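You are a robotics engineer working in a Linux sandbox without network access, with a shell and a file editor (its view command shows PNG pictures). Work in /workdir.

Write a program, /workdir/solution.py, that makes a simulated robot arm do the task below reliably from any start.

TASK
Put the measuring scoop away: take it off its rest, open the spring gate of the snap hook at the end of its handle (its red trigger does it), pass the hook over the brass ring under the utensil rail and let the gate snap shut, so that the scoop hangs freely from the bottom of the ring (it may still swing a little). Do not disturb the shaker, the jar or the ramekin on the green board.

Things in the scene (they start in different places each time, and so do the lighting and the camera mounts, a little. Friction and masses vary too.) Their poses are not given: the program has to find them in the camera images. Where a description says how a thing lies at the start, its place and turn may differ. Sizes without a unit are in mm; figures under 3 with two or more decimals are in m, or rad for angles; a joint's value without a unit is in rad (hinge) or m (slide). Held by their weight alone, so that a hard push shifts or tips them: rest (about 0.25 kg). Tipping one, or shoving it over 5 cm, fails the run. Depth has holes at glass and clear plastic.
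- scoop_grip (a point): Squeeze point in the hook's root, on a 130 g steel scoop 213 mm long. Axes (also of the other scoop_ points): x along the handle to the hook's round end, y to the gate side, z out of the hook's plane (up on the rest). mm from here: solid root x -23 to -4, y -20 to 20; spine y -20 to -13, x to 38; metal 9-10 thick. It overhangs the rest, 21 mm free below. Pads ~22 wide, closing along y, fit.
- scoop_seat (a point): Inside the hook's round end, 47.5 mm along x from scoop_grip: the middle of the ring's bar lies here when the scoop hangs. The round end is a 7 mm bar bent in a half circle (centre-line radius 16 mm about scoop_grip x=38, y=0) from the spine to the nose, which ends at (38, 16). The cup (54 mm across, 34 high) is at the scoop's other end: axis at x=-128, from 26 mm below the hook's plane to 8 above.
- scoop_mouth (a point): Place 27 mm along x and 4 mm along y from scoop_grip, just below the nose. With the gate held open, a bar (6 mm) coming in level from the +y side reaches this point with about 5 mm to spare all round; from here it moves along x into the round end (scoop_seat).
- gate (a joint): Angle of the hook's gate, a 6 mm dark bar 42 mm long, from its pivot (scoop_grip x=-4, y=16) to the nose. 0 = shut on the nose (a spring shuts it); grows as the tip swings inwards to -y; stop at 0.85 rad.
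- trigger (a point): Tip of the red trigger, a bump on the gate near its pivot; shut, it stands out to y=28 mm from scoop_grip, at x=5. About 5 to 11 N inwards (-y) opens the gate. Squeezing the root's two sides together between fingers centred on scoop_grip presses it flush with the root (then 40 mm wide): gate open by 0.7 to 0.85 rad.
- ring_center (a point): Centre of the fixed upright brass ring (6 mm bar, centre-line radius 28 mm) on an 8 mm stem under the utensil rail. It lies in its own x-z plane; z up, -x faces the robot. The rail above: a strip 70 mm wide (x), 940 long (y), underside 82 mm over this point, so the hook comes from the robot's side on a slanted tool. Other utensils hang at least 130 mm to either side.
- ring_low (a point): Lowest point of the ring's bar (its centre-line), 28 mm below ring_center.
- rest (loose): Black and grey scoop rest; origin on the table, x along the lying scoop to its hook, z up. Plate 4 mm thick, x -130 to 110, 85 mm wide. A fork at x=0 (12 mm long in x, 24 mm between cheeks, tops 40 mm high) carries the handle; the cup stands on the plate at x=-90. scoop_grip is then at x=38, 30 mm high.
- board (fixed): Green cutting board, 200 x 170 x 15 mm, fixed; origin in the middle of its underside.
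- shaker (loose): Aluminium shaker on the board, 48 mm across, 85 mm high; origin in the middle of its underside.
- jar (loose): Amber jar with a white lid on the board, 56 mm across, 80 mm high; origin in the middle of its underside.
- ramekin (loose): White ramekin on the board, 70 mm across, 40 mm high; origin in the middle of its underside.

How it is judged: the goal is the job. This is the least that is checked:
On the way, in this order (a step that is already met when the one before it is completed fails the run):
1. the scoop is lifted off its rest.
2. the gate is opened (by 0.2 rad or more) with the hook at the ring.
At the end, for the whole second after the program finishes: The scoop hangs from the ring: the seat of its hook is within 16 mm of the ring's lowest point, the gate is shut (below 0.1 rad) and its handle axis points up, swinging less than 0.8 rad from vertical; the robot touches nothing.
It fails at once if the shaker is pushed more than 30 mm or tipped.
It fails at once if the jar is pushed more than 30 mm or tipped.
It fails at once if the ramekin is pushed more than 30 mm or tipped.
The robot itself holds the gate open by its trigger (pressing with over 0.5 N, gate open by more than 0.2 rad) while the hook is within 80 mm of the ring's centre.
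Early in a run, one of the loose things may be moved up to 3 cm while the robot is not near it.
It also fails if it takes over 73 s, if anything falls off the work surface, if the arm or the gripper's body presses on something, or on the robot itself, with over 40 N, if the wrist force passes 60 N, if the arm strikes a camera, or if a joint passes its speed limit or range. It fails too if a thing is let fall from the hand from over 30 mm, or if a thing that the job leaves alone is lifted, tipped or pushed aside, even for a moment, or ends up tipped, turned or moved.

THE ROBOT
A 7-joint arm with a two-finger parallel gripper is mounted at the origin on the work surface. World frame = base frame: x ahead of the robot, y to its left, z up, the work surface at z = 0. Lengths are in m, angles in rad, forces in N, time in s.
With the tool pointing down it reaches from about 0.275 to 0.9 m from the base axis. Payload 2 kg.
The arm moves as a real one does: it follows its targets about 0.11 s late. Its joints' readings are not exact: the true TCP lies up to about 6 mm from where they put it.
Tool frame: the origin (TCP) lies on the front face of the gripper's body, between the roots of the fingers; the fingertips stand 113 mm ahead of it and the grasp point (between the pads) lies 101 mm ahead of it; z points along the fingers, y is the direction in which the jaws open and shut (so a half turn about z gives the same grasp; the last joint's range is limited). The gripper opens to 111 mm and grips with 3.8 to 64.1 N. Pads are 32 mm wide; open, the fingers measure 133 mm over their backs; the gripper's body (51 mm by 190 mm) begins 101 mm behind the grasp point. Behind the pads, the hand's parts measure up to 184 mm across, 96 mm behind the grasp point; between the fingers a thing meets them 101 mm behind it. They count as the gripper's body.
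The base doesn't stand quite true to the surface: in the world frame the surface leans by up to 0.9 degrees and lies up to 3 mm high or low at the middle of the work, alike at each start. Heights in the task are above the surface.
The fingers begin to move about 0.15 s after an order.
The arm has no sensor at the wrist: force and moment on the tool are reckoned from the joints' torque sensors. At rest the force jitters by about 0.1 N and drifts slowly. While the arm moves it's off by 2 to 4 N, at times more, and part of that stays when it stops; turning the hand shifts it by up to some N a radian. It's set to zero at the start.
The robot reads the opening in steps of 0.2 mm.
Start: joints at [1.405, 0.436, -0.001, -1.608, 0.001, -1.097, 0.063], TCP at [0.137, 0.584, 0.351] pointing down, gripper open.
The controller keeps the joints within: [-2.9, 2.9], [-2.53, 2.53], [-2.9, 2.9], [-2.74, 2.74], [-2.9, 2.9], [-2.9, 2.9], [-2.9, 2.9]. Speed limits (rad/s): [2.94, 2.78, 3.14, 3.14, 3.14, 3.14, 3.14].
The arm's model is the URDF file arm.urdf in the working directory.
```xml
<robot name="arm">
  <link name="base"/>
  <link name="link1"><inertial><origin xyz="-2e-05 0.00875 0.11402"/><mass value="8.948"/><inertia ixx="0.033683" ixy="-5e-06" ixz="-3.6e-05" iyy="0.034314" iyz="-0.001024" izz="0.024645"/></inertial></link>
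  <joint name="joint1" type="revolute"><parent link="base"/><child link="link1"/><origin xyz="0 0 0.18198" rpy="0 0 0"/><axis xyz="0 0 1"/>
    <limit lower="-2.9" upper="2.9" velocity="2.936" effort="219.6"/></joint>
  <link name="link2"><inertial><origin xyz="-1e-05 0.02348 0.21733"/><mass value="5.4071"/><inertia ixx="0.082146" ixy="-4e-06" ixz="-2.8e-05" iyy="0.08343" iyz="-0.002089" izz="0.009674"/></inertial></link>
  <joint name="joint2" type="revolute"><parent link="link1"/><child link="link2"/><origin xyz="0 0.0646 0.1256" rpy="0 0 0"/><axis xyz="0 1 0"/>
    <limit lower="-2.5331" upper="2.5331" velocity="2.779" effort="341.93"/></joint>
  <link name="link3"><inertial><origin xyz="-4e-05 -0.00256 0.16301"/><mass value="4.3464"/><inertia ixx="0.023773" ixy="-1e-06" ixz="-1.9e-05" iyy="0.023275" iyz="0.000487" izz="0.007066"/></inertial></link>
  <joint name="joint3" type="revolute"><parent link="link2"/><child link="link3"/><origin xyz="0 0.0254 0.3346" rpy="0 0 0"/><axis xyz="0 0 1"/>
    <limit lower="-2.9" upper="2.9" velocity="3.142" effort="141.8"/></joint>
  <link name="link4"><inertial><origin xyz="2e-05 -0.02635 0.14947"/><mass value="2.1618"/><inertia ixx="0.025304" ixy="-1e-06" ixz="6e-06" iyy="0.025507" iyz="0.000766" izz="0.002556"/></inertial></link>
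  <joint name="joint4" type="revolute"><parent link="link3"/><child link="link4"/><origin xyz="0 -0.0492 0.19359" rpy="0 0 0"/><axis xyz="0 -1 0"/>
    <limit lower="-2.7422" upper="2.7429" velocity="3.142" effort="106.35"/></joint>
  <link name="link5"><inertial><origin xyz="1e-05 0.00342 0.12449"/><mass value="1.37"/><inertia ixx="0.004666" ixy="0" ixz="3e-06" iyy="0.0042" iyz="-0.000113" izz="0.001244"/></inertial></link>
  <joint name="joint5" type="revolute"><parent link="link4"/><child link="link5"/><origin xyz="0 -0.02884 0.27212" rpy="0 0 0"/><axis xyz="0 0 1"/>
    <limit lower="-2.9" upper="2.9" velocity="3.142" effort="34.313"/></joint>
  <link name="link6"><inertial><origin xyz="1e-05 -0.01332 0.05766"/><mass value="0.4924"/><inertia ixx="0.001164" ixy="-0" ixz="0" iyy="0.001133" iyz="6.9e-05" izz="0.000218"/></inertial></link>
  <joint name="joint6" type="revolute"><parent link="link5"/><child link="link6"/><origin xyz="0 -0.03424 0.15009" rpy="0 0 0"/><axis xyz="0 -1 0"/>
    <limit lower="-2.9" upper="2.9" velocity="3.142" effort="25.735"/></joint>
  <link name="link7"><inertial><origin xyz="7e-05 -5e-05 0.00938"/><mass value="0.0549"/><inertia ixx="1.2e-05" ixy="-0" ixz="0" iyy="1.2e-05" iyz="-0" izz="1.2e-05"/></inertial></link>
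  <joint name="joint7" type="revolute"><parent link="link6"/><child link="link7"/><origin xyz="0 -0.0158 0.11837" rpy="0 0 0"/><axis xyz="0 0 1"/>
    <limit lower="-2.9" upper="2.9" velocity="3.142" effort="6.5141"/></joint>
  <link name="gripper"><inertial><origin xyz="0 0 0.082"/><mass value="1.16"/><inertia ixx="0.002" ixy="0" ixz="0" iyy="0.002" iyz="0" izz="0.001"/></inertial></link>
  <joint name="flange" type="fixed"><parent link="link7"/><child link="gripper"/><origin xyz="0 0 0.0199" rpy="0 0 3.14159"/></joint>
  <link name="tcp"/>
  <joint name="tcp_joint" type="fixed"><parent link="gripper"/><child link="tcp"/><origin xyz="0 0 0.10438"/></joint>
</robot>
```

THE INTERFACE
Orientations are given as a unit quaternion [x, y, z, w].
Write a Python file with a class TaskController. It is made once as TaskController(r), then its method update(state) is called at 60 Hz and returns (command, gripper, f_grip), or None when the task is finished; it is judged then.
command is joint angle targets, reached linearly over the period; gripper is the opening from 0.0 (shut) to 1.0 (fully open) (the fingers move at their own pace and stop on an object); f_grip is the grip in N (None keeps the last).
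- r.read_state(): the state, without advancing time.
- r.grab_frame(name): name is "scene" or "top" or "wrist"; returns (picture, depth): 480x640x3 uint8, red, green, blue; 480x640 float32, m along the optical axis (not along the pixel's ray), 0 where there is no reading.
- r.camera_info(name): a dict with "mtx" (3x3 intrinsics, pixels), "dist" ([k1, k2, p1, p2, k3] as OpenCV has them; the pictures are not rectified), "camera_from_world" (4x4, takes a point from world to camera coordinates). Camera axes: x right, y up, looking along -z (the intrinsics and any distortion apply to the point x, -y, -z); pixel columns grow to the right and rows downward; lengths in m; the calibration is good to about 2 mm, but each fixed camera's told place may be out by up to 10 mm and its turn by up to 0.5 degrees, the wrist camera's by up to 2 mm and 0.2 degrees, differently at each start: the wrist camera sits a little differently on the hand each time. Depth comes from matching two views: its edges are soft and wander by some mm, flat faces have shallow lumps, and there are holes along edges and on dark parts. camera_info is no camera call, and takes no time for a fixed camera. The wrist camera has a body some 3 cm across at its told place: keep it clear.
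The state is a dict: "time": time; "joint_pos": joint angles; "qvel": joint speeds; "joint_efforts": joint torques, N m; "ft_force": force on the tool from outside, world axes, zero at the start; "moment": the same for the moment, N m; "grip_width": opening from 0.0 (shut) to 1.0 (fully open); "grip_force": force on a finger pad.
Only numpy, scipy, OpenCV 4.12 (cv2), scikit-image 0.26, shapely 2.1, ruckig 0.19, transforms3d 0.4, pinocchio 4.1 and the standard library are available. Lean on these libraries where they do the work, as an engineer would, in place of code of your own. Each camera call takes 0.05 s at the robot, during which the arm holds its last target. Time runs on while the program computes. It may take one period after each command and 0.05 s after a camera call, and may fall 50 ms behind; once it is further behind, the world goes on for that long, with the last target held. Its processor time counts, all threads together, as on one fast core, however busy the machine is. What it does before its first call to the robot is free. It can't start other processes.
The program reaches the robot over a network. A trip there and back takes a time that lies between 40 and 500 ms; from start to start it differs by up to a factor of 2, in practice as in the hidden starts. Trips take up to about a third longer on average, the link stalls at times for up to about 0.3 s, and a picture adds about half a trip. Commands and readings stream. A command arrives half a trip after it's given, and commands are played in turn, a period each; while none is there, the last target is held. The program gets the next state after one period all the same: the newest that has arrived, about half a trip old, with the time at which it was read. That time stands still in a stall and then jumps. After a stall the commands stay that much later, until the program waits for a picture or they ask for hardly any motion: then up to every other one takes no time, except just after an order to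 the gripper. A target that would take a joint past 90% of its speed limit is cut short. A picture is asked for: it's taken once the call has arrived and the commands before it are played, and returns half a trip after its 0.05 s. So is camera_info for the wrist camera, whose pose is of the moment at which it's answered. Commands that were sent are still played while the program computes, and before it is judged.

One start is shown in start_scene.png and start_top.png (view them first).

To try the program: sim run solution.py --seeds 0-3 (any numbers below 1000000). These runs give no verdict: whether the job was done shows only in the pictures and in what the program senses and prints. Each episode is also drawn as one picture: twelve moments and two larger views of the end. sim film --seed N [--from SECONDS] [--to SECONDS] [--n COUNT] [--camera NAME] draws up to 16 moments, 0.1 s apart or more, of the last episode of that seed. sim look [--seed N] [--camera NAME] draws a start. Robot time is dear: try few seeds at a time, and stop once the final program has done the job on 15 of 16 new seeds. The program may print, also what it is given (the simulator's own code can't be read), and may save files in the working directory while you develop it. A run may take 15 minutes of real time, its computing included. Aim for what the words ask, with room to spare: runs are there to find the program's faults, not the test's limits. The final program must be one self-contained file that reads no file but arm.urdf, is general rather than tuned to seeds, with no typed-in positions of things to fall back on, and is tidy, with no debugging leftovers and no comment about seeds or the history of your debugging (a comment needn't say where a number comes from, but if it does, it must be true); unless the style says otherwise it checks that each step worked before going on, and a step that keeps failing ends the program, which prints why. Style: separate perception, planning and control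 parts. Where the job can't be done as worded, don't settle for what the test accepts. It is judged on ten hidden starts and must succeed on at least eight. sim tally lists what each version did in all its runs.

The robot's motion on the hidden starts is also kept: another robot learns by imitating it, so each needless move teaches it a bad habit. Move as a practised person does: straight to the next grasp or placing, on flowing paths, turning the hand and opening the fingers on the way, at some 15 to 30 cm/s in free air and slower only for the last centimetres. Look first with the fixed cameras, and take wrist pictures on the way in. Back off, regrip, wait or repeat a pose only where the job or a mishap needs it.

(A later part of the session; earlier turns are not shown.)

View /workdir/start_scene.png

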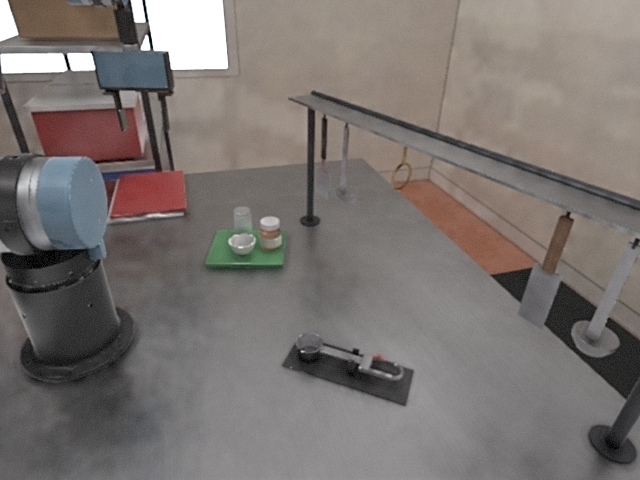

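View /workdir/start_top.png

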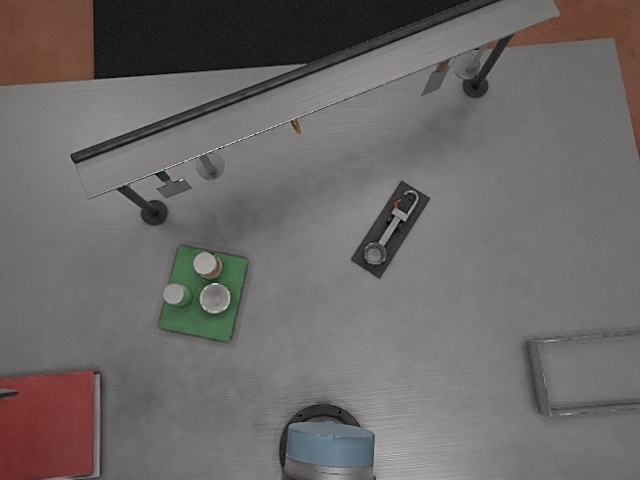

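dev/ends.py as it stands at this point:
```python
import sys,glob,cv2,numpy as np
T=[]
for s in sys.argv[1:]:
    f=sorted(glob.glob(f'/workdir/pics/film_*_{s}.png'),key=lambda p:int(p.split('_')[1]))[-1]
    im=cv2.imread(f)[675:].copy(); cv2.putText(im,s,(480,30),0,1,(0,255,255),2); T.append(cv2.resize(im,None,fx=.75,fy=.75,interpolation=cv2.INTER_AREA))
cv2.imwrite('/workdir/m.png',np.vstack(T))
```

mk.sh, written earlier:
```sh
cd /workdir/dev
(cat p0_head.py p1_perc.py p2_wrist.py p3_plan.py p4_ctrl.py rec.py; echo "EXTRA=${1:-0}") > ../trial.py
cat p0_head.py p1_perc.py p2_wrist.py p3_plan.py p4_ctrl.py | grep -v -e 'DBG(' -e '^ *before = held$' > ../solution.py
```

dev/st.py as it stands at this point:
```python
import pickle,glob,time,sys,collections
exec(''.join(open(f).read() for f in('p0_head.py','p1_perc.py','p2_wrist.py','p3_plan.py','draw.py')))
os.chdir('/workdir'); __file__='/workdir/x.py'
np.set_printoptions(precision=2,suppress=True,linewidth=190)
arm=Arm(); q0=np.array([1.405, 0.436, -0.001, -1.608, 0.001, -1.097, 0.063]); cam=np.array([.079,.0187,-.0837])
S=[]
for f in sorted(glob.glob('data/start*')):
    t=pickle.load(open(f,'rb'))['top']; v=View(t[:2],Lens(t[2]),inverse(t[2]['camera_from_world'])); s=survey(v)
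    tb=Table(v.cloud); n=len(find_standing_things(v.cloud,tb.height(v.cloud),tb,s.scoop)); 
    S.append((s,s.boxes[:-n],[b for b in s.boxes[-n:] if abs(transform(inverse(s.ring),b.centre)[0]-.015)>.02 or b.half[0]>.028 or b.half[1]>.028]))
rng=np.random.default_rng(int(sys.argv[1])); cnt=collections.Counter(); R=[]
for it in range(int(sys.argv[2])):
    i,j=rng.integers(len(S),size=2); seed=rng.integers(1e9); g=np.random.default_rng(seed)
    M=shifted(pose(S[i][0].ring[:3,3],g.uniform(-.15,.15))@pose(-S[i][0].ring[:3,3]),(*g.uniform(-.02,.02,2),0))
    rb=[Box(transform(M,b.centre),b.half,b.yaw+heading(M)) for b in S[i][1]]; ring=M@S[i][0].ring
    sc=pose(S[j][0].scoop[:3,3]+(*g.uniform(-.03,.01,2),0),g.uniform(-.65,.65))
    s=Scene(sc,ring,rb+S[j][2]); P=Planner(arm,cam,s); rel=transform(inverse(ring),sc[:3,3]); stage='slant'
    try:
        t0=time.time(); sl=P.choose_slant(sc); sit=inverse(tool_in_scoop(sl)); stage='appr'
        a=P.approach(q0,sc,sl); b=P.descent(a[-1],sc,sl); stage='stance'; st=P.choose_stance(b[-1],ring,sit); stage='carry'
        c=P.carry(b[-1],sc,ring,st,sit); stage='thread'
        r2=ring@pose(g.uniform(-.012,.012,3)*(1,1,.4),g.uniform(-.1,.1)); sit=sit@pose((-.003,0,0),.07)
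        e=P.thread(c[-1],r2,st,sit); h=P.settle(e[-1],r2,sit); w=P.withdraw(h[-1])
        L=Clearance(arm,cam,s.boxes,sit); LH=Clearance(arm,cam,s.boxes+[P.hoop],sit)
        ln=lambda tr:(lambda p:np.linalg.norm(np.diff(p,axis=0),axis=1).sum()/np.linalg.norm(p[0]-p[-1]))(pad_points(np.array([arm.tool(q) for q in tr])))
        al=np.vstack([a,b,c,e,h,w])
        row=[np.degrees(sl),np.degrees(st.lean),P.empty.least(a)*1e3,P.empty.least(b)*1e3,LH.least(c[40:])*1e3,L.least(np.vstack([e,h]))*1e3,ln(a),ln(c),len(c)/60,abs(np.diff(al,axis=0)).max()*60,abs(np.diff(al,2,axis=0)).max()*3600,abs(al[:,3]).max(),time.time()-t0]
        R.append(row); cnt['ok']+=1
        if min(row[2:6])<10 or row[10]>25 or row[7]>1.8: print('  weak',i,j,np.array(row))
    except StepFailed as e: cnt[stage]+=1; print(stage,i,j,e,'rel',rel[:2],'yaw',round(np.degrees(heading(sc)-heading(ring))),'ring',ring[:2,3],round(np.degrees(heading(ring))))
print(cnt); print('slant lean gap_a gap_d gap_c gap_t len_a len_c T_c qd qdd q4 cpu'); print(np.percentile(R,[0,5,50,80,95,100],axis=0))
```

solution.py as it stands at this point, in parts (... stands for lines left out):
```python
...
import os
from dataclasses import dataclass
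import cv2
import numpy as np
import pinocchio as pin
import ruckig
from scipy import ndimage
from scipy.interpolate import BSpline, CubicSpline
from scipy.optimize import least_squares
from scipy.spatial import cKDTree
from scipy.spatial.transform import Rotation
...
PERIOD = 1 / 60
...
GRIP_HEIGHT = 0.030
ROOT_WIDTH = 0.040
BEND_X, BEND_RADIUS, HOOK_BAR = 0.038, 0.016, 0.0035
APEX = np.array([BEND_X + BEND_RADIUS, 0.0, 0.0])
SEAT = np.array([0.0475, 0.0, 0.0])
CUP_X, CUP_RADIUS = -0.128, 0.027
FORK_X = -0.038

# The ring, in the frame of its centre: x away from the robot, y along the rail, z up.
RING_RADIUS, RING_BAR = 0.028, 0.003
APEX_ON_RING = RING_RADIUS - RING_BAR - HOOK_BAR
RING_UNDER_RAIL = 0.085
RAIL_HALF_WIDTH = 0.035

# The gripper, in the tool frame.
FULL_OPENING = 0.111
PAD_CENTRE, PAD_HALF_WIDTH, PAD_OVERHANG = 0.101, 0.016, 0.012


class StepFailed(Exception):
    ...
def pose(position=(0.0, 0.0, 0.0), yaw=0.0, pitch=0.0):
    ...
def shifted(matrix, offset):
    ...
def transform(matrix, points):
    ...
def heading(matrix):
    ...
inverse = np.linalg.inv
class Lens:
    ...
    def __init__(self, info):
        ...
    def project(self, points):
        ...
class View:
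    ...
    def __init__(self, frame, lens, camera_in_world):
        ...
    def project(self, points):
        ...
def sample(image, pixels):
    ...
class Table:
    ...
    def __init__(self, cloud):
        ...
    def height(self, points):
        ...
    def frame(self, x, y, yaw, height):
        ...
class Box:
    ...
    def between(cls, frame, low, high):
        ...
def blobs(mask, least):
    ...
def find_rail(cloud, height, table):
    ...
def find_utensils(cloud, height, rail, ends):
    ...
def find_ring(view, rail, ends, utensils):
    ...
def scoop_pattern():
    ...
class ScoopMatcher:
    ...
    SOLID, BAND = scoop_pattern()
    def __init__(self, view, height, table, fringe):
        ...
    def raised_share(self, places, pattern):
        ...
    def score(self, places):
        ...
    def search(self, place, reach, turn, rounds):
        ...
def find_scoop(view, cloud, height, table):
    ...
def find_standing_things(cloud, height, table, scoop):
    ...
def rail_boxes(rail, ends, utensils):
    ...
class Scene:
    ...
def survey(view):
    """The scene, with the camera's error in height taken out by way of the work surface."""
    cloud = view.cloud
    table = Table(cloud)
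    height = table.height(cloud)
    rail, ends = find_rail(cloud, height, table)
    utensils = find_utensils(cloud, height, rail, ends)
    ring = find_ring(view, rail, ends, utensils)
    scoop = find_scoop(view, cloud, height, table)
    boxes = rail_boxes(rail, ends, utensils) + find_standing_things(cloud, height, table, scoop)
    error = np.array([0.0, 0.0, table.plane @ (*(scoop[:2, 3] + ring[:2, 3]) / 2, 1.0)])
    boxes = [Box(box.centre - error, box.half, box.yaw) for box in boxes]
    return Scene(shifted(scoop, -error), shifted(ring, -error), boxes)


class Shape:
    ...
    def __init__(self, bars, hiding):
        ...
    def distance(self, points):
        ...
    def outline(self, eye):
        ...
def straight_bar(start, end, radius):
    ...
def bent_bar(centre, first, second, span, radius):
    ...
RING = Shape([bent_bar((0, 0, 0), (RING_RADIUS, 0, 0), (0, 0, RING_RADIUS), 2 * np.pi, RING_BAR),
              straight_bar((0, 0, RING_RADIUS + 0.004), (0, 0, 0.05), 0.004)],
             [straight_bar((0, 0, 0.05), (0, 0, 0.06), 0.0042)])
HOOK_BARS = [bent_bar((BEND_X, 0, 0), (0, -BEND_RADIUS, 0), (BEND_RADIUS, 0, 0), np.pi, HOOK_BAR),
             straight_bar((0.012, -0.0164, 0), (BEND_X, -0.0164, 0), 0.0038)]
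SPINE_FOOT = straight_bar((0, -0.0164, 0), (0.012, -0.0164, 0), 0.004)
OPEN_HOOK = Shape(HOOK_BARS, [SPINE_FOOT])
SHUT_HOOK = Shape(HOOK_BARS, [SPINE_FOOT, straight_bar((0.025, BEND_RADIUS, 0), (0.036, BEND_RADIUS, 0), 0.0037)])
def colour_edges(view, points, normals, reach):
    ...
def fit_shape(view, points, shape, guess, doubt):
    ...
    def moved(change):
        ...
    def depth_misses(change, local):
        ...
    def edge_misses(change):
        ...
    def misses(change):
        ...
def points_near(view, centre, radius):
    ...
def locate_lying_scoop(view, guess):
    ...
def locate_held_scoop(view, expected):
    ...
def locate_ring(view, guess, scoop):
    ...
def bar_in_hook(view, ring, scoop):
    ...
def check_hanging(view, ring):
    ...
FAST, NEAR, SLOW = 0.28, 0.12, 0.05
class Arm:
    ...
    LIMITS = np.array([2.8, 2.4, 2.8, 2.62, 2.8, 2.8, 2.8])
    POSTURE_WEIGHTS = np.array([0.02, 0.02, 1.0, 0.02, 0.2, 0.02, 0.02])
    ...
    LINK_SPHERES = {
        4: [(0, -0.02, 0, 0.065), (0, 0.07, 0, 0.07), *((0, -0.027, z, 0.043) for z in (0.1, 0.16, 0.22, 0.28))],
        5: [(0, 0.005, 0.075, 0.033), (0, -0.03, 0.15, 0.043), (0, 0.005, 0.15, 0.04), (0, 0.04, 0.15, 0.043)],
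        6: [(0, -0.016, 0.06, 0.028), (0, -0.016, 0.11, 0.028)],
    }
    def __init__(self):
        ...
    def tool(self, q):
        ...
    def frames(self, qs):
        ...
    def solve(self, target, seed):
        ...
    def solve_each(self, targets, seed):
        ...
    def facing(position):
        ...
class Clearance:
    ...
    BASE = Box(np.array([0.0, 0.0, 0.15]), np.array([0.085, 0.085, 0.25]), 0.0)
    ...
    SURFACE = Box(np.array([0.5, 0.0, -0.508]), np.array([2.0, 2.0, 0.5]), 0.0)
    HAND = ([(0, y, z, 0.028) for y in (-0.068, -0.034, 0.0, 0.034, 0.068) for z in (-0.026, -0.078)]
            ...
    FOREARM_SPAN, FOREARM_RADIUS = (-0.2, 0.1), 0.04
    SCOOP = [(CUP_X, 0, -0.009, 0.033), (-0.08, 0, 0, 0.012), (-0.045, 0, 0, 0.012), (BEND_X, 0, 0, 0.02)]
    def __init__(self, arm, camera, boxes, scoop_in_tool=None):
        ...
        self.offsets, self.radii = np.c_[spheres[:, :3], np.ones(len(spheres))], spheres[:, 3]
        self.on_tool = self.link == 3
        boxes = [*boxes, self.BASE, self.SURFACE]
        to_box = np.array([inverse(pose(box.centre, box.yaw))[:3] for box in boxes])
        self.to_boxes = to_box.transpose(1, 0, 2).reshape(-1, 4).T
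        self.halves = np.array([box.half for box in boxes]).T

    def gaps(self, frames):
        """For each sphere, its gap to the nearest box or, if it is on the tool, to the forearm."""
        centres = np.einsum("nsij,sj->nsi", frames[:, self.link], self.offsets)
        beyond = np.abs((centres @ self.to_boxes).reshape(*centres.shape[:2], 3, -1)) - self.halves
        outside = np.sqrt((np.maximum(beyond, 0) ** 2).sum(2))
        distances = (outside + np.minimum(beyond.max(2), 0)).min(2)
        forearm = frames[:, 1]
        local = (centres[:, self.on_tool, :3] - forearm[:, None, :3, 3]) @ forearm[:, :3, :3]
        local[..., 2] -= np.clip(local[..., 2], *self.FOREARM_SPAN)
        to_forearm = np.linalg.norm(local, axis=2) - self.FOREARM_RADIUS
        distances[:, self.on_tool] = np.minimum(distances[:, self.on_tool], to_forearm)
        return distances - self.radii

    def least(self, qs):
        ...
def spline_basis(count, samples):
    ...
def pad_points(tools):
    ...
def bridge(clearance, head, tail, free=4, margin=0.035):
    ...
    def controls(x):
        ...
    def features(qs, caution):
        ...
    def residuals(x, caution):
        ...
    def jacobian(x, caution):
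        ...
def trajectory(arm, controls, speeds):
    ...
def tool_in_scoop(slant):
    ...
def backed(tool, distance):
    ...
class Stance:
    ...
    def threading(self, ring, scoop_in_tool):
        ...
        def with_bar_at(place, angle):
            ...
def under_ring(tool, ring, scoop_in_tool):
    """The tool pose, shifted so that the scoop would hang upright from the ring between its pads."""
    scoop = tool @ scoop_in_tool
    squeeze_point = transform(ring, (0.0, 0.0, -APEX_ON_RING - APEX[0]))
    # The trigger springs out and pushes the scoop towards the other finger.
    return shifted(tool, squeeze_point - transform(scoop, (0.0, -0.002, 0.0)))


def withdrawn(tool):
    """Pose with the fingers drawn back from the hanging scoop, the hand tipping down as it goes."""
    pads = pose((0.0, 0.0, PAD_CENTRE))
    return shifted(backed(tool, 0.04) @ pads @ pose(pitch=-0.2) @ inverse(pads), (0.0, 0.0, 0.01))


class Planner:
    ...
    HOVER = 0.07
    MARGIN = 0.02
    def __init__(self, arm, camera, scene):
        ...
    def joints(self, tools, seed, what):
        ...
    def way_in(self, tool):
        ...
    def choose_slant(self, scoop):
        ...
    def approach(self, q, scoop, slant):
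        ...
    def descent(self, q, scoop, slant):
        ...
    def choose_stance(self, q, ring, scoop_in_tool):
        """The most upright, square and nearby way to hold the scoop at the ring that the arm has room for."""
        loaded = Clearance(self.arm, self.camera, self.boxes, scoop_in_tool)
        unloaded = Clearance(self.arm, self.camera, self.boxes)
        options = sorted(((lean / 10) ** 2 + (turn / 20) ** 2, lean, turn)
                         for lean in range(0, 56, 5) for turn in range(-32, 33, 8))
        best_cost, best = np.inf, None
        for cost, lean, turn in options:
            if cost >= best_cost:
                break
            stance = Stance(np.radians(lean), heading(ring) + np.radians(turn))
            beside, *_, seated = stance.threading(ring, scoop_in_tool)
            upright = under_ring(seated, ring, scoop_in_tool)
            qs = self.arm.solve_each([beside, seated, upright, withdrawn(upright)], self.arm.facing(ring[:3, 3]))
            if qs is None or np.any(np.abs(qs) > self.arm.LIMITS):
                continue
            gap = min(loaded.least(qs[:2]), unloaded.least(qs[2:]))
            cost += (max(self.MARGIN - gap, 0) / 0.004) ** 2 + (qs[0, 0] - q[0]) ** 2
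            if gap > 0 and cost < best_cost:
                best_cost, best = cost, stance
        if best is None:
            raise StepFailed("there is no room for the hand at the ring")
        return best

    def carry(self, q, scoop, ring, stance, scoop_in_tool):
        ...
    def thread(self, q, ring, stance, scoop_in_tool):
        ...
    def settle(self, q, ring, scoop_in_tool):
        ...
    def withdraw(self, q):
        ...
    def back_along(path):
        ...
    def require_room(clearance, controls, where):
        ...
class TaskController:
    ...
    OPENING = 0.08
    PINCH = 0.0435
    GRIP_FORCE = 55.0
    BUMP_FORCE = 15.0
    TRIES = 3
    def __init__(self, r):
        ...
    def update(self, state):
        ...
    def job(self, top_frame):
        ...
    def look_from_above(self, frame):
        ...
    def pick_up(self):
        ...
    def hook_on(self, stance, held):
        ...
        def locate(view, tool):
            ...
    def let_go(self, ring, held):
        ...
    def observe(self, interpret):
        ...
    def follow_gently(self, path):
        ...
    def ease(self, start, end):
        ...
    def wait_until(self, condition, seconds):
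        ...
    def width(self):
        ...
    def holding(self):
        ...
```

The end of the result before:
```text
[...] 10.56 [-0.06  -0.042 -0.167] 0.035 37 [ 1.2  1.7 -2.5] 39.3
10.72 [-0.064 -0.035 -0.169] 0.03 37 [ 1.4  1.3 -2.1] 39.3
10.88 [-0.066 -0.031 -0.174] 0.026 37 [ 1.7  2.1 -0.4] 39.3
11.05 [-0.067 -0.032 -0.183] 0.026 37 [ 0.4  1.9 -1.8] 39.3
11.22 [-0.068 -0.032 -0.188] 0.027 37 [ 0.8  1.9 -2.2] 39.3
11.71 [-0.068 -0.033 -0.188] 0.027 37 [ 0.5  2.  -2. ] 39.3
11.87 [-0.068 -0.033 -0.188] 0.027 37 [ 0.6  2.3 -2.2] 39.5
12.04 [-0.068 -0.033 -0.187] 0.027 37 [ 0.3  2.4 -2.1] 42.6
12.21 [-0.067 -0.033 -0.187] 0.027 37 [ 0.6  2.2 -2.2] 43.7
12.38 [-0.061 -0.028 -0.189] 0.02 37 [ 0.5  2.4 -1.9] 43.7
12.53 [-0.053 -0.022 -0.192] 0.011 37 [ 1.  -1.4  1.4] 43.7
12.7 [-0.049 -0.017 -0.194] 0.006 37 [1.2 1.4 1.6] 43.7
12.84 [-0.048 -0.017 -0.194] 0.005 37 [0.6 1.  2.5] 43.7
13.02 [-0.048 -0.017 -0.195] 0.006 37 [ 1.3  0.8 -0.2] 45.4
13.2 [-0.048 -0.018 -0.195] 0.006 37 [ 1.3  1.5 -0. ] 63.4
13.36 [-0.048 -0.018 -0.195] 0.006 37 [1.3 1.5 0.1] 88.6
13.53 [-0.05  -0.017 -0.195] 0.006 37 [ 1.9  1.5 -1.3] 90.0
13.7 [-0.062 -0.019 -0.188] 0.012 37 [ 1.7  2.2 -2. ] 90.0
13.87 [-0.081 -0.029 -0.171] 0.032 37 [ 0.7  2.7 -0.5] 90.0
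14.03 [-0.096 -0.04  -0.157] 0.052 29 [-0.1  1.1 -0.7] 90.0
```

```bash
cd /workdir/dev; export OMP_NUM_THREADS=1; cp ../solution.py v9_solution.txt; python3 - <<'E'
s=open('p0_head.py').read()
s=s.replace('''RING_UNDER_RAIL = 0.085
''','''HANGING_CUP = np.array([0.0, 0.0, CUP_X - APEX[0] - APEX_ON_RING])
RING_UNDER_RAIL = 0.085
''')
open('p0_head.py','w').write(s)
s=open('p1_perc.py').read()
s=s.replace('''    scoop = find_scoop(view, cloud, height, table)
    boxes =''','''    if np.sum(np.linalg.norm(cloud - transform(ring, HANGING_CUP), axis=2) < CUP_RADIUS) > 8:
        raise StepFailed("something stands under the ring, so the scoop cannot hang freely without pushing it")
    scoop = find_scoop(view, cloud, height, table)
    boxes =''')
open('p1_perc.py','w').write(s)
s=open('p3_plan.py').read()
s=s.replace('''    def gaps(self, frames):
        """For each sphere, its gap to the nearest box or, if it is on the tool, to the forearm."""
        centres = np.einsum("nsij,sj->nsi", frames[:, self.link], self.offsets)
        beyond = np.abs((centres @ self.to_boxes).reshape(*centres.shape[:2], 3, -1)) - self.halves
        outside = np.sqrt((np.maximum(beyond, 0) ** 2).sum(2))
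        distances = (outside + np.minimum(beyond.max(2), 0)).min(2)
        forearm = frames[:, 1]
        local = (centres[:, self.on_tool, :3] - forearm''','''    def distances(self, points):
        """For each point, its distance from the nearest box; negative inside it."""
        local = (points @ self.to_boxes[:3] + self.to_boxes[3]).reshape(*points.shape[:-1], 3, -1)
        beyond = np.abs(local) - self.halves
        outside = np.sqrt((np.maximum(beyond, 0) ** 2).sum(-2))
        return (outside + np.minimum(beyond.max(-2), 0)).min(-1)

    def gaps(self, frames):
        """For each sphere, its gap to the nearest box or, if it is on the tool, to the forearm."""
        centres = np.einsum("nsij,sj->nsi", frames[:, self.link, :3], self.offsets)
        distances = self.distances(centres)
        forearm = frames[:, 1]
        local = (centres[:, self.on_tool] - forearm''')
s=s.replace('''def withdrawn(tool):''','''def cup_swing(scoop, ring):
    """Places of the cup on its arc from the pose `scoop`, hooked on the ring, down to where it hangs."""
    pivot = transform(ring, (0.0, 0.0, -APEX_ON_RING))
    chord = np.linspace(transform(scoop, (CUP_X, 0.0, 0.0)), transform(ring, HANGING_CUP), 8) - pivot
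    return pivot + (APEX[0] - CUP_X) * chord / np.linalg.norm(chord, axis=1, keepdims=True)


def withdrawn(tool):''')
s=s.replace('''            upright = under_ring(seated, ring, scoop_in_tool)
''','''            cup_room = loaded.distances(cup_swing(seated @ scoop_in_tool, ring))
            if cup_room.min() < min(CUP_RADIUS + 0.01, cup_room[-1] - 0.002):
                continue
            upright = under_ring(seated, ring, scoop_in_tool)
''')
s=s.replace('''raise StepFailed("there is no room for the hand at the ring")''','''raise StepFailed("there is no room for the hand and the scoop at the ring")''')
s=s.replace("that the arm has room for.","that there is room for.")
open('p3_plan.py','w').write(s)
E
cat > t14.py <<'E'
import pickle,glob,time,sys
exec(''.join(open(f).read() for f in('p0_head.py','p1_perc.py','p2_wrist.py','p3_plan.py','draw.py')))
os.chdir('/workdir'); __file__='/workdir/x.py'
np.set_printoptions(precision=3,suppress=True,linewidth=190)
arm=Arm(); DBG=lambda *a:0; q0=np.array([1.405, 0.436, -0.001, -1.608, 0.001, -1.097, 0.063]); cam=np.array([.079,.0187,-.0837])
for f in sorted(glob.glob('data/start*')+glob.glob('data/run*')):
    D=pickle.load(open(f,'rb'))
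    fr,i=(D['top'][:2],D['top'][2]) if 'start' in f else (D['frames'][0][1],D['infos']['top'])
    v=View(fr,Lens(i),inverse(i['camera_from_world'])); tb=Table(v.cloud); h=tb.height(v.cloud); rail,ends=find_rail(v.cloud,h,tb); ring=find_ring(v,rail,ends,find_utensils(v.cloud,h,rail,ends))
    d=np.sort(np.nan_to_num(np.linalg.norm(v.cloud-transform(ring,HANGING_CUP),axis=2),nan=9).ravel())
    print(f[5:],'cup h',tb.height(transform(ring,HANGING_CUP)).round(3),d[[0,8,30]],end=' ')
    try:
        s=survey(v); P=Planner(arm,cam,s); sl=P.choose_slant(s.scoop); sit=inverse(tool_in_scoop(sl)); a=P.approach(q0,s.scoop,sl); b=P.descent(a[-1],s.scoop,sl); st=P.choose_stance(b[-1],s.ring,sit); P.carry(b[-1],s.scoop,s.ring,st,sit)
        print(np.degrees([sl,st.lean,st.yaw-heading(s.ring)]),P.empty.distances(cup_swing(st.threading(s.ring,sit)[-1]@sit,s.ring)))
    except StepFailed as e: print(e)
E
python3 t14.py; for s in 1 2 3; do python3 st.py $s 100 | grep -v -e ridge -e weak -e "^slant [0-9]" -e '^ *\['; done
```

```text
run_1799220953242094685.pkl cup h 0.09 [0.059 0.069 0.087] [0. 0. 0.] [0.097 0.097 0.097 0.097 0.097 0.097 0.097 0.097]
run_1799220954626488678.pkl cup h 0.091 [0.041 0.054 0.077] [57. 40. 32.] [0.141 0.131 0.121 0.112 0.106 0.101 0.098 0.097]
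run_1799221308863757042.pkl cup h 0.088 [0.048 0.058 0.082] [0. 0. 0.] [0.095 0.095 0.095 0.095 0.095 0.095 0.095 0.095]
run_1799221309701396150.pkl cup h 0.091 [0.041 0.054 0.077] [57. 40. 32.] [0.141 0.131 0.121 0.112 0.106 0.101 0.098 0.097]
run_1799221309781795160.pkl cup h 0.091 [0.054 0.07  0.086] [39. 20. -8.] [0.11  0.107 0.104 0.102 0.1   0.099 0.098 0.098]
run_1799221310484870187.pkl cup h 0.091 [0.032 0.071 0.087] [ 63.  40. -32.] [0.143 0.132 0.122 0.114 0.107 0.102 0.1   0.099]
run_1799221501283469259.pkl cup h 0.091 [0.061 0.07  0.083] [ 66.  40. -16.] [0.091 0.086 0.083 0.074 0.066 0.063 0.066 0.073]
run_1799221508164914803.pkl cup h 0.089 [0.014 0.018 0.023] something stands under the ring, so the scoop cannot hang freely without pushing it
run_1799221508180801557.pkl cup h 0.089 [0.041 0.053 0.074] [18.  0. -8.] [0.058 0.058 0.058 0.058 0.058 0.058 0.058 0.058]
run_1799221508648735684.pkl cup h 0.091 [0.032 0.071 0.087] [ 63.  40. -32.] [0.143 0.132 0.122 0.114 0.107 0.102 0.1   0.099]
run_1799221596760863261.pkl cup h 0.091 [0.061 0.07  0.083] [ 66.  40. -16.] [0.091 0.086 0.083 0.074 0.066 0.063 0.066 0.073]
run_1799221791929900075.pkl cup h 0.091 [0.061 0.07  0.083] [ 66.  40. -16.] [0.091 0.086 0.083 0.074 0.066 0.063 0.066 0.073]
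start_1799220075370441816.pkl cup h 0.091 [0.089 0.09  0.091] [0. 0. 0.] [0.098 0.098 0.098 0.098 0.098 0.098 0.098 0.098]
start_1799220075416827775.pkl cup h 0.09 [0.038 0.071 0.085] [0. 0. 0.] [0.096 0.096 0.096 0.096 0.096 0.096 0.096 0.096]
start_1799220075427176241.pkl cup h 0.089 [0.039 0.054 0.085] [0. 0. 0.] [0.095 0.095 0.095 0.095 0.095 0.095 0.095 0.095]
start_1799220075456713585.pkl cup h 0.09 [0.061 0.08  0.087] [0. 0. 0.] [0.097 0.097 0.097 0.097 0.097 0.097 0.097 0.097]
start_1799220078084413040.pkl cup h 0.092 [0.029 0.045 0.076] [ 12.   0. -16.] [0.099 0.099 0.099 0.099 0.099 0.099 0.099 0.099]
start_1799220078212961542.pkl cup h 0.09 [0.032 0.043 0.077] [ 6.  0. 16.] [0.098 0.098 0.098 0.098 0.098 0.098 0.098 0.098]
start_1799220078472672869.pkl cup h 0.088 [0.079 0.082 0.084] [0. 0. 0.] [0.095 0.095 0.095 0.095 0.095 0.095 0.095 0.095]
start_1799220078560405790.pkl cup h 0.088 [0.018 0.043 0.077] [ 9.  0. 24.] [0.082 0.082 0.082 0.082 0.082 0.082 0.082 0.082]
start_1799220328976218668.pkl cup h 0.091 [0.05  0.062 0.083] [54. 35. 32.] [0.131 0.123 0.115 0.109 0.104 0.1   0.098 0.097]
start_1799220329000827464.pkl cup h 0.091 [0.053 0.063 0.078] [ 66.  45. -24.] [0.155 0.141 0.129 0.118 0.11  0.104 0.1   0.099]
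start_1799220329015098506.pkl cup h 0.09 [0.03  0.047 0.069] [ 30.  10. -32.] [0.101 0.101 0.1   0.099 0.099 0.099 0.099 0.099]
start_1799220329036018767.pkl cup h 0.09 [0.055 0.087 0.089] [33. 10.  8.] [0.099 0.098 0.097 0.097 0.096 0.096 0.096 0.096]
start_1799220330900494645.pkl cup h 0.092 [0.03  0.061 0.081] [39. 20. -8.] [0.11  0.107 0.104 0.102 0.1   0.099 0.099 0.098]
start_1799220330922593568.pkl cup h 0.089 [0.03  0.053 0.084] there is no room for the hand at the scoop
start_1799220330946428663.pkl cup h 0.09 [0.067 0.085 0.087] [9. 0. 8.] [0.097 0.097 0.097 0.097 0.097 0.097 0.097 0.097]
start_1799220330959593233.pkl cup h 0.09 [0.076 0.086 0.088] [0. 0. 0.] [0.097 0.097 0.097 0.097 0.097 0.097 0.097 0.097]
Counter({'ok': 89, 'slant': 11})
slant lean gap_a gap_d gap_c gap_t len_a len_c T_c qd qdd q4 cpu
stance 13 2 there is no room for the hand and the scoop at the ring rel [-0.04 -0.28] yaw 23 ring [0.57 0.08] -11
Counter({'ok': 91, 'slant': 8, 'stance': 1})
slant lean gap_a gap_d gap_c gap_t len_a len_c T_c qd qdd q4 cpu
Counter({'ok': 96, 'slant': 4})
slant lean gap_a gap_d gap_c gap_t len_a len_c T_c qd qdd q4 cpu
```

```bash
cd /workdir/dev; sed -i 's/< CUP_RADIUS) > 8:/< CUP_RADIUS) > 20:/' p1_perc.py; sh mk.sh 0; awk 'length>120' ../solution.py; diff v9_solution.txt ../solution.py; cd ..; sim run solution.py --seeds 220,250; sim tally | tail -1
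```

```text
37a38
> HANGING_CUP = np.array([0.0, 0.0, CUP_X - APEX[0] - APEX_ON_RING])
313a315,316
>     if np.sum(np.linalg.norm(cloud - transform(ring, HANGING_CUP), axis=2) < CUP_RADIUS) > 20:
>         raise StepFailed("something stands under the ring, so the scoop cannot hang freely without pushing it")
610a614,620
>     def distances(self, points):
>         """For each point, its distance from the nearest box; negative inside it."""
>         local = (points @ self.to_boxes[:3] + self.to_boxes[3]).reshape(*points.shape[:-1], 3, -1)
>         beyond = np.abs(local) - self.halves
>         outside = np.sqrt((np.maximum(beyond, 0) ** 2).sum(-2))
>         return (outside + np.minimum(beyond.max(-2), 0)).min(-1)
> 
613,616c623,624
<         centres = np.einsum("nsij,sj->nsi", frames[:, self.link], self.offsets)
<         beyond = np.abs((centres @ self.to_boxes).reshape(*centres.shape[:2], 3, -1)) - self.halves
<         outside = np.sqrt((np.maximum(beyond, 0) ** 2).sum(2))
<         distances = (outside + np.minimum(beyond.max(2), 0)).min(2)
---
>         centres = np.einsum("nsij,sj->nsi", frames[:, self.link, :3], self.offsets)
>         distances = self.distances(centres)
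618c626
<         local = (centres[:, self.on_tool, :3] - forearm[:, None, :3, 3]) @ forearm[:, :3, :3]
---
>         local = (centres[:, self.on_tool] - forearm[:, None, :3, 3]) @ forearm[:, :3, :3]
747a756,762
> def cup_swing(scoop, ring):
>     """Places of the cup on its arc from the pose `scoop`, hooked on the ring, down to where it hangs."""
>     pivot = transform(ring, (0.0, 0.0, -APEX_ON_RING))
>     chord = np.linspace(transform(scoop, (CUP_X, 0.0, 0.0)), transform(ring, HANGING_CUP), 8) - pivot
>     return pivot + (APEX[0] - CUP_X) * chord / np.linalg.norm(chord, axis=1, keepdims=True)
> 
> 
804c819
<         """The most upright, square and nearby way to hold the scoop at the ring that the arm has room for."""
---
>         """The most upright, square and nearby way to hold the scoop at the ring that there is room for."""
814a830,832
>             cup_room = loaded.distances(cup_swing(seated @ scoop_in_tool, ring))
>             if cup_room.min() < min(CUP_RADIUS + 0.01, cup_room[-1] - 0.002):
>                 continue
824c842
<             raise StepFailed("there is no room for the hand at the ring")
---
>             raise StepFailed("there is no room for the hand and the scoop at the ring")
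seed 220: ran (2.38 s, 0.16 s of it while the program computed)
  peaks (forces smoothed over 0.04 s; joint_speed as a share of its limit): {'wrist_N': 0.02, 'joint_speed': 0.0}
  printed:
    Stopped: something stands under the ring, so the scoop cannot hang freely without pushing it.
seed 250: ran (16.26 s, 0.7 s of it while the program computed)
  peaks (forces smoothed over 0.04 s; joint_speed as a share of its limit): {'wrist_N': 3.49, 'joint_speed': 0.51}
  printed:
    The scoop hangs from the ring.
seed 250 drawn, picture: /workdir/pics/film_48_250.png
2 run
version 10, solution.py as it stands: 2 runs, on seeds 220,250; peak wrist force 4 N, highest fall 0 mm, largest shift of a thing to be left alone 0 mm
```

```bash
cd /workdir; sim run solution.py --seeds 2000-2003 | grep -v drawn; python3 dev/ends.py 2000 2001 2002 2003; sim tally | tail -1
```

View /workdir/m.png

```text
seed 2000: ran (15.3 s, 0.75 s of it while the program computed)
  peaks (forces smoothed over 0.04 s; joint_speed as a share of its limit): {'wrist_N': 3.82, 'joint_speed': 0.49}
  printed:
    The scoop hangs from the ring.
seed 2001: ran (15.38 s, 0.82 s of it while the program computed)
  peaks (forces smoothed over 0.04 s; joint_speed as a share of its limit): {'wrist_N': 4.8, 'joint_speed': 0.45}
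  printed:
    The scoop hangs from the ring.
seed 2002: ran (14.96 s, 0.71 s of it while the program computed)
  peaks (forces smoothed over 0.04 s; joint_speed as a share of its limit): {'wrist_N': 5.4, 'joint_speed': 0.5}
  printed:
    The scoop hangs from the ring.
seed 2003: ran (15.8 s, 0.82 s of it while the program computed)
  peaks (forces smoothed over 0.04 s; joint_speed as a share of its limit): {'wrist_N': 5.58, 'joint_speed': 0.5}
  printed:
    The scoop hangs from the ring.
4 run
version 10, solution.py as it stands: 6 runs, on seeds 220,250,2000-2003; peak wrist force 6 N, highest fall 0 mm, largest shift of a thing to be left alone 1 mm
```

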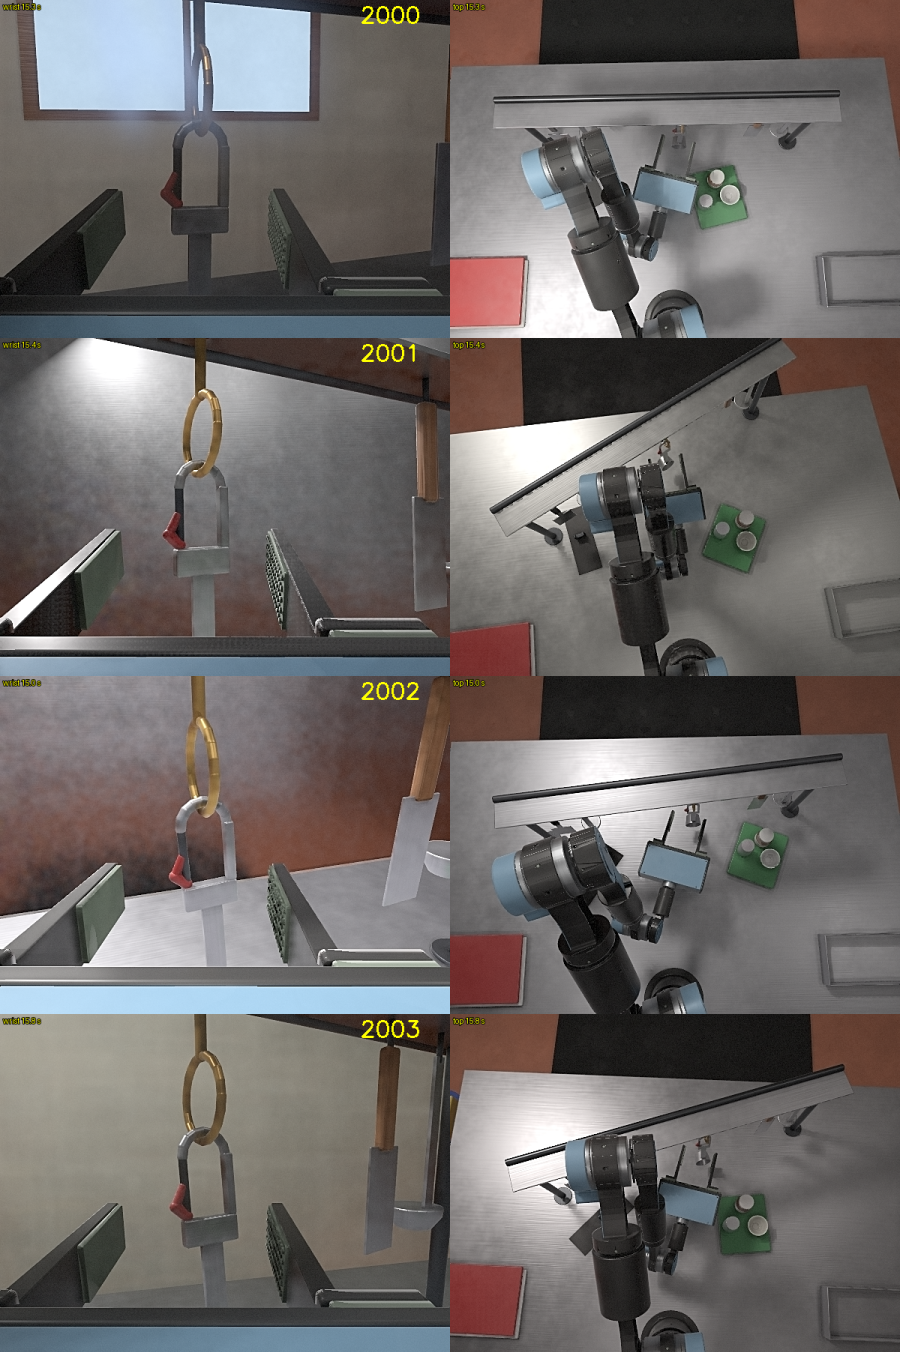

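```bash
cd /workdir; sim run solution.py --seeds 2004-2007 | grep -v drawn; python3 dev/ends.py 2004 2005 2006 2007; sim tally | tail -1
```

View /workdir/m.png

```text
seed 2004: ran (16.47 s, 0.72 s of it while the program computed)
  peaks (forces smoothed over 0.04 s; joint_speed as a share of its limit): {'wrist_N': 5.75, 'joint_speed': 0.49}
  printed:
    The scoop hangs from the ring.
seed 2005: ran (15.32 s, 0.72 s of it while the program computed)
  peaks (forces smoothed over 0.04 s; joint_speed as a share of its limit): {'wrist_N': 3.3, 'joint_speed': 0.51}
  printed:
    The scoop hangs from the ring.
seed 2006: ran (15.02 s, 0.55 s of it while the program computed)
  peaks (forces smoothed over 0.04 s; joint_speed as a share of its limit): {'wrist_N': 42.94, 'joint_speed': 0.5}
  printed:
    Stopped: the gate is not open far enough.
seed 2007: ran (16.49 s, 0.87 s of it while the program computed)
  peaks (forces smoothed over 0.04 s; joint_speed as a share of its limit): {'wrist_N': 2.99, 'joint_speed': 0.5}
  printed:
    The scoop hangs from the ring.
4 run
version 10, solution.py as it stands: 10 runs, on seeds 220,250,2000-2007; peak wrist force 43 N, highest fall 0 mm, largest shift of a thing to be left alone 3 mm
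```

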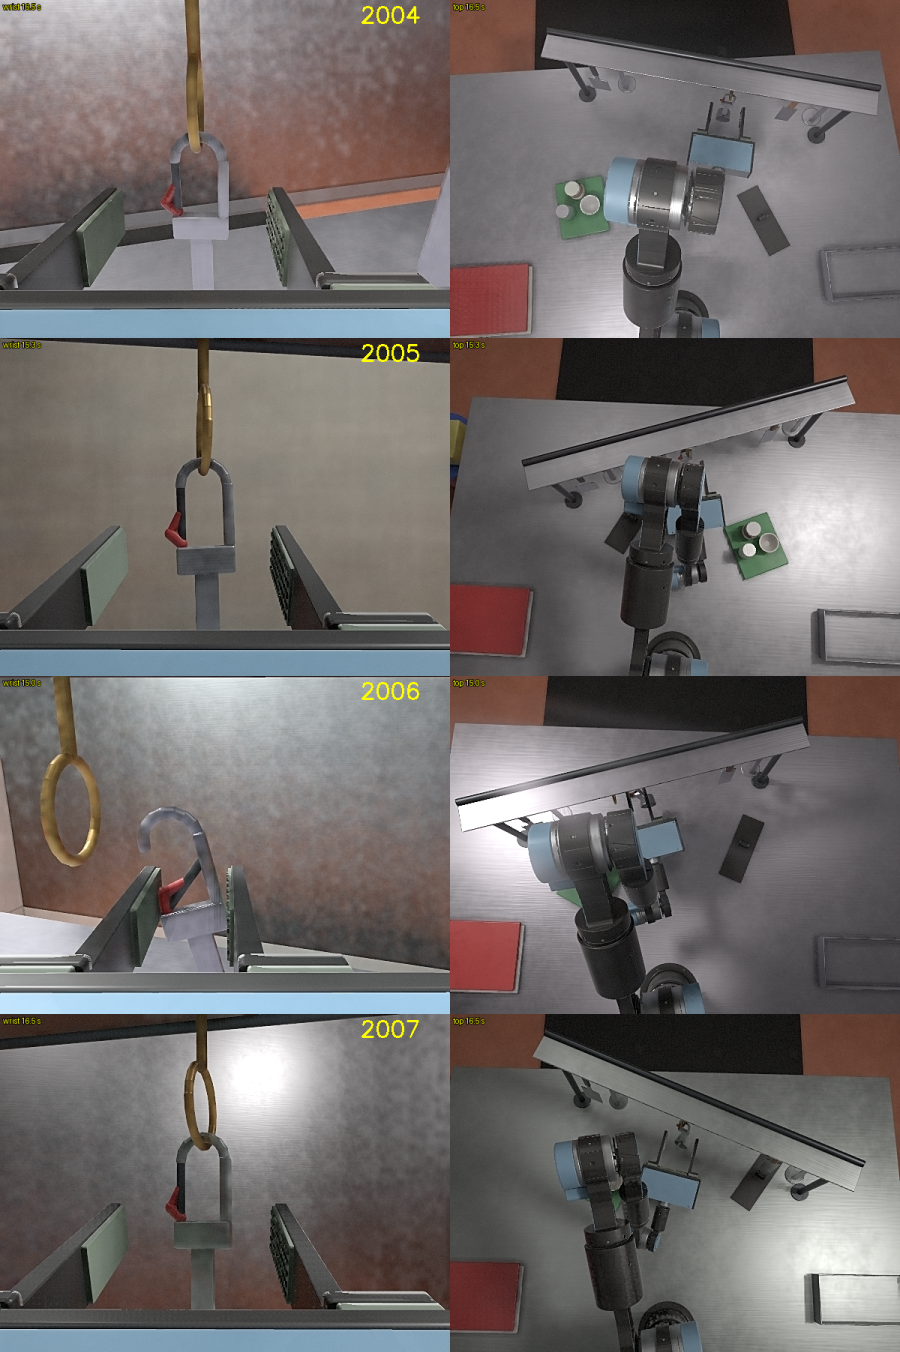

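```bash
cd /workdir; sim film --seed 2006 --camera wrist --from 4 --to 14.5 --n 16; ls pics/film*2006*
```

```text
picture: /workdir/pics/part_20_2006.png
pics/film_56_2006.png
```

View /workdir/pics/part_20_2006.png

View /workdir/pics/film_56_2006.png

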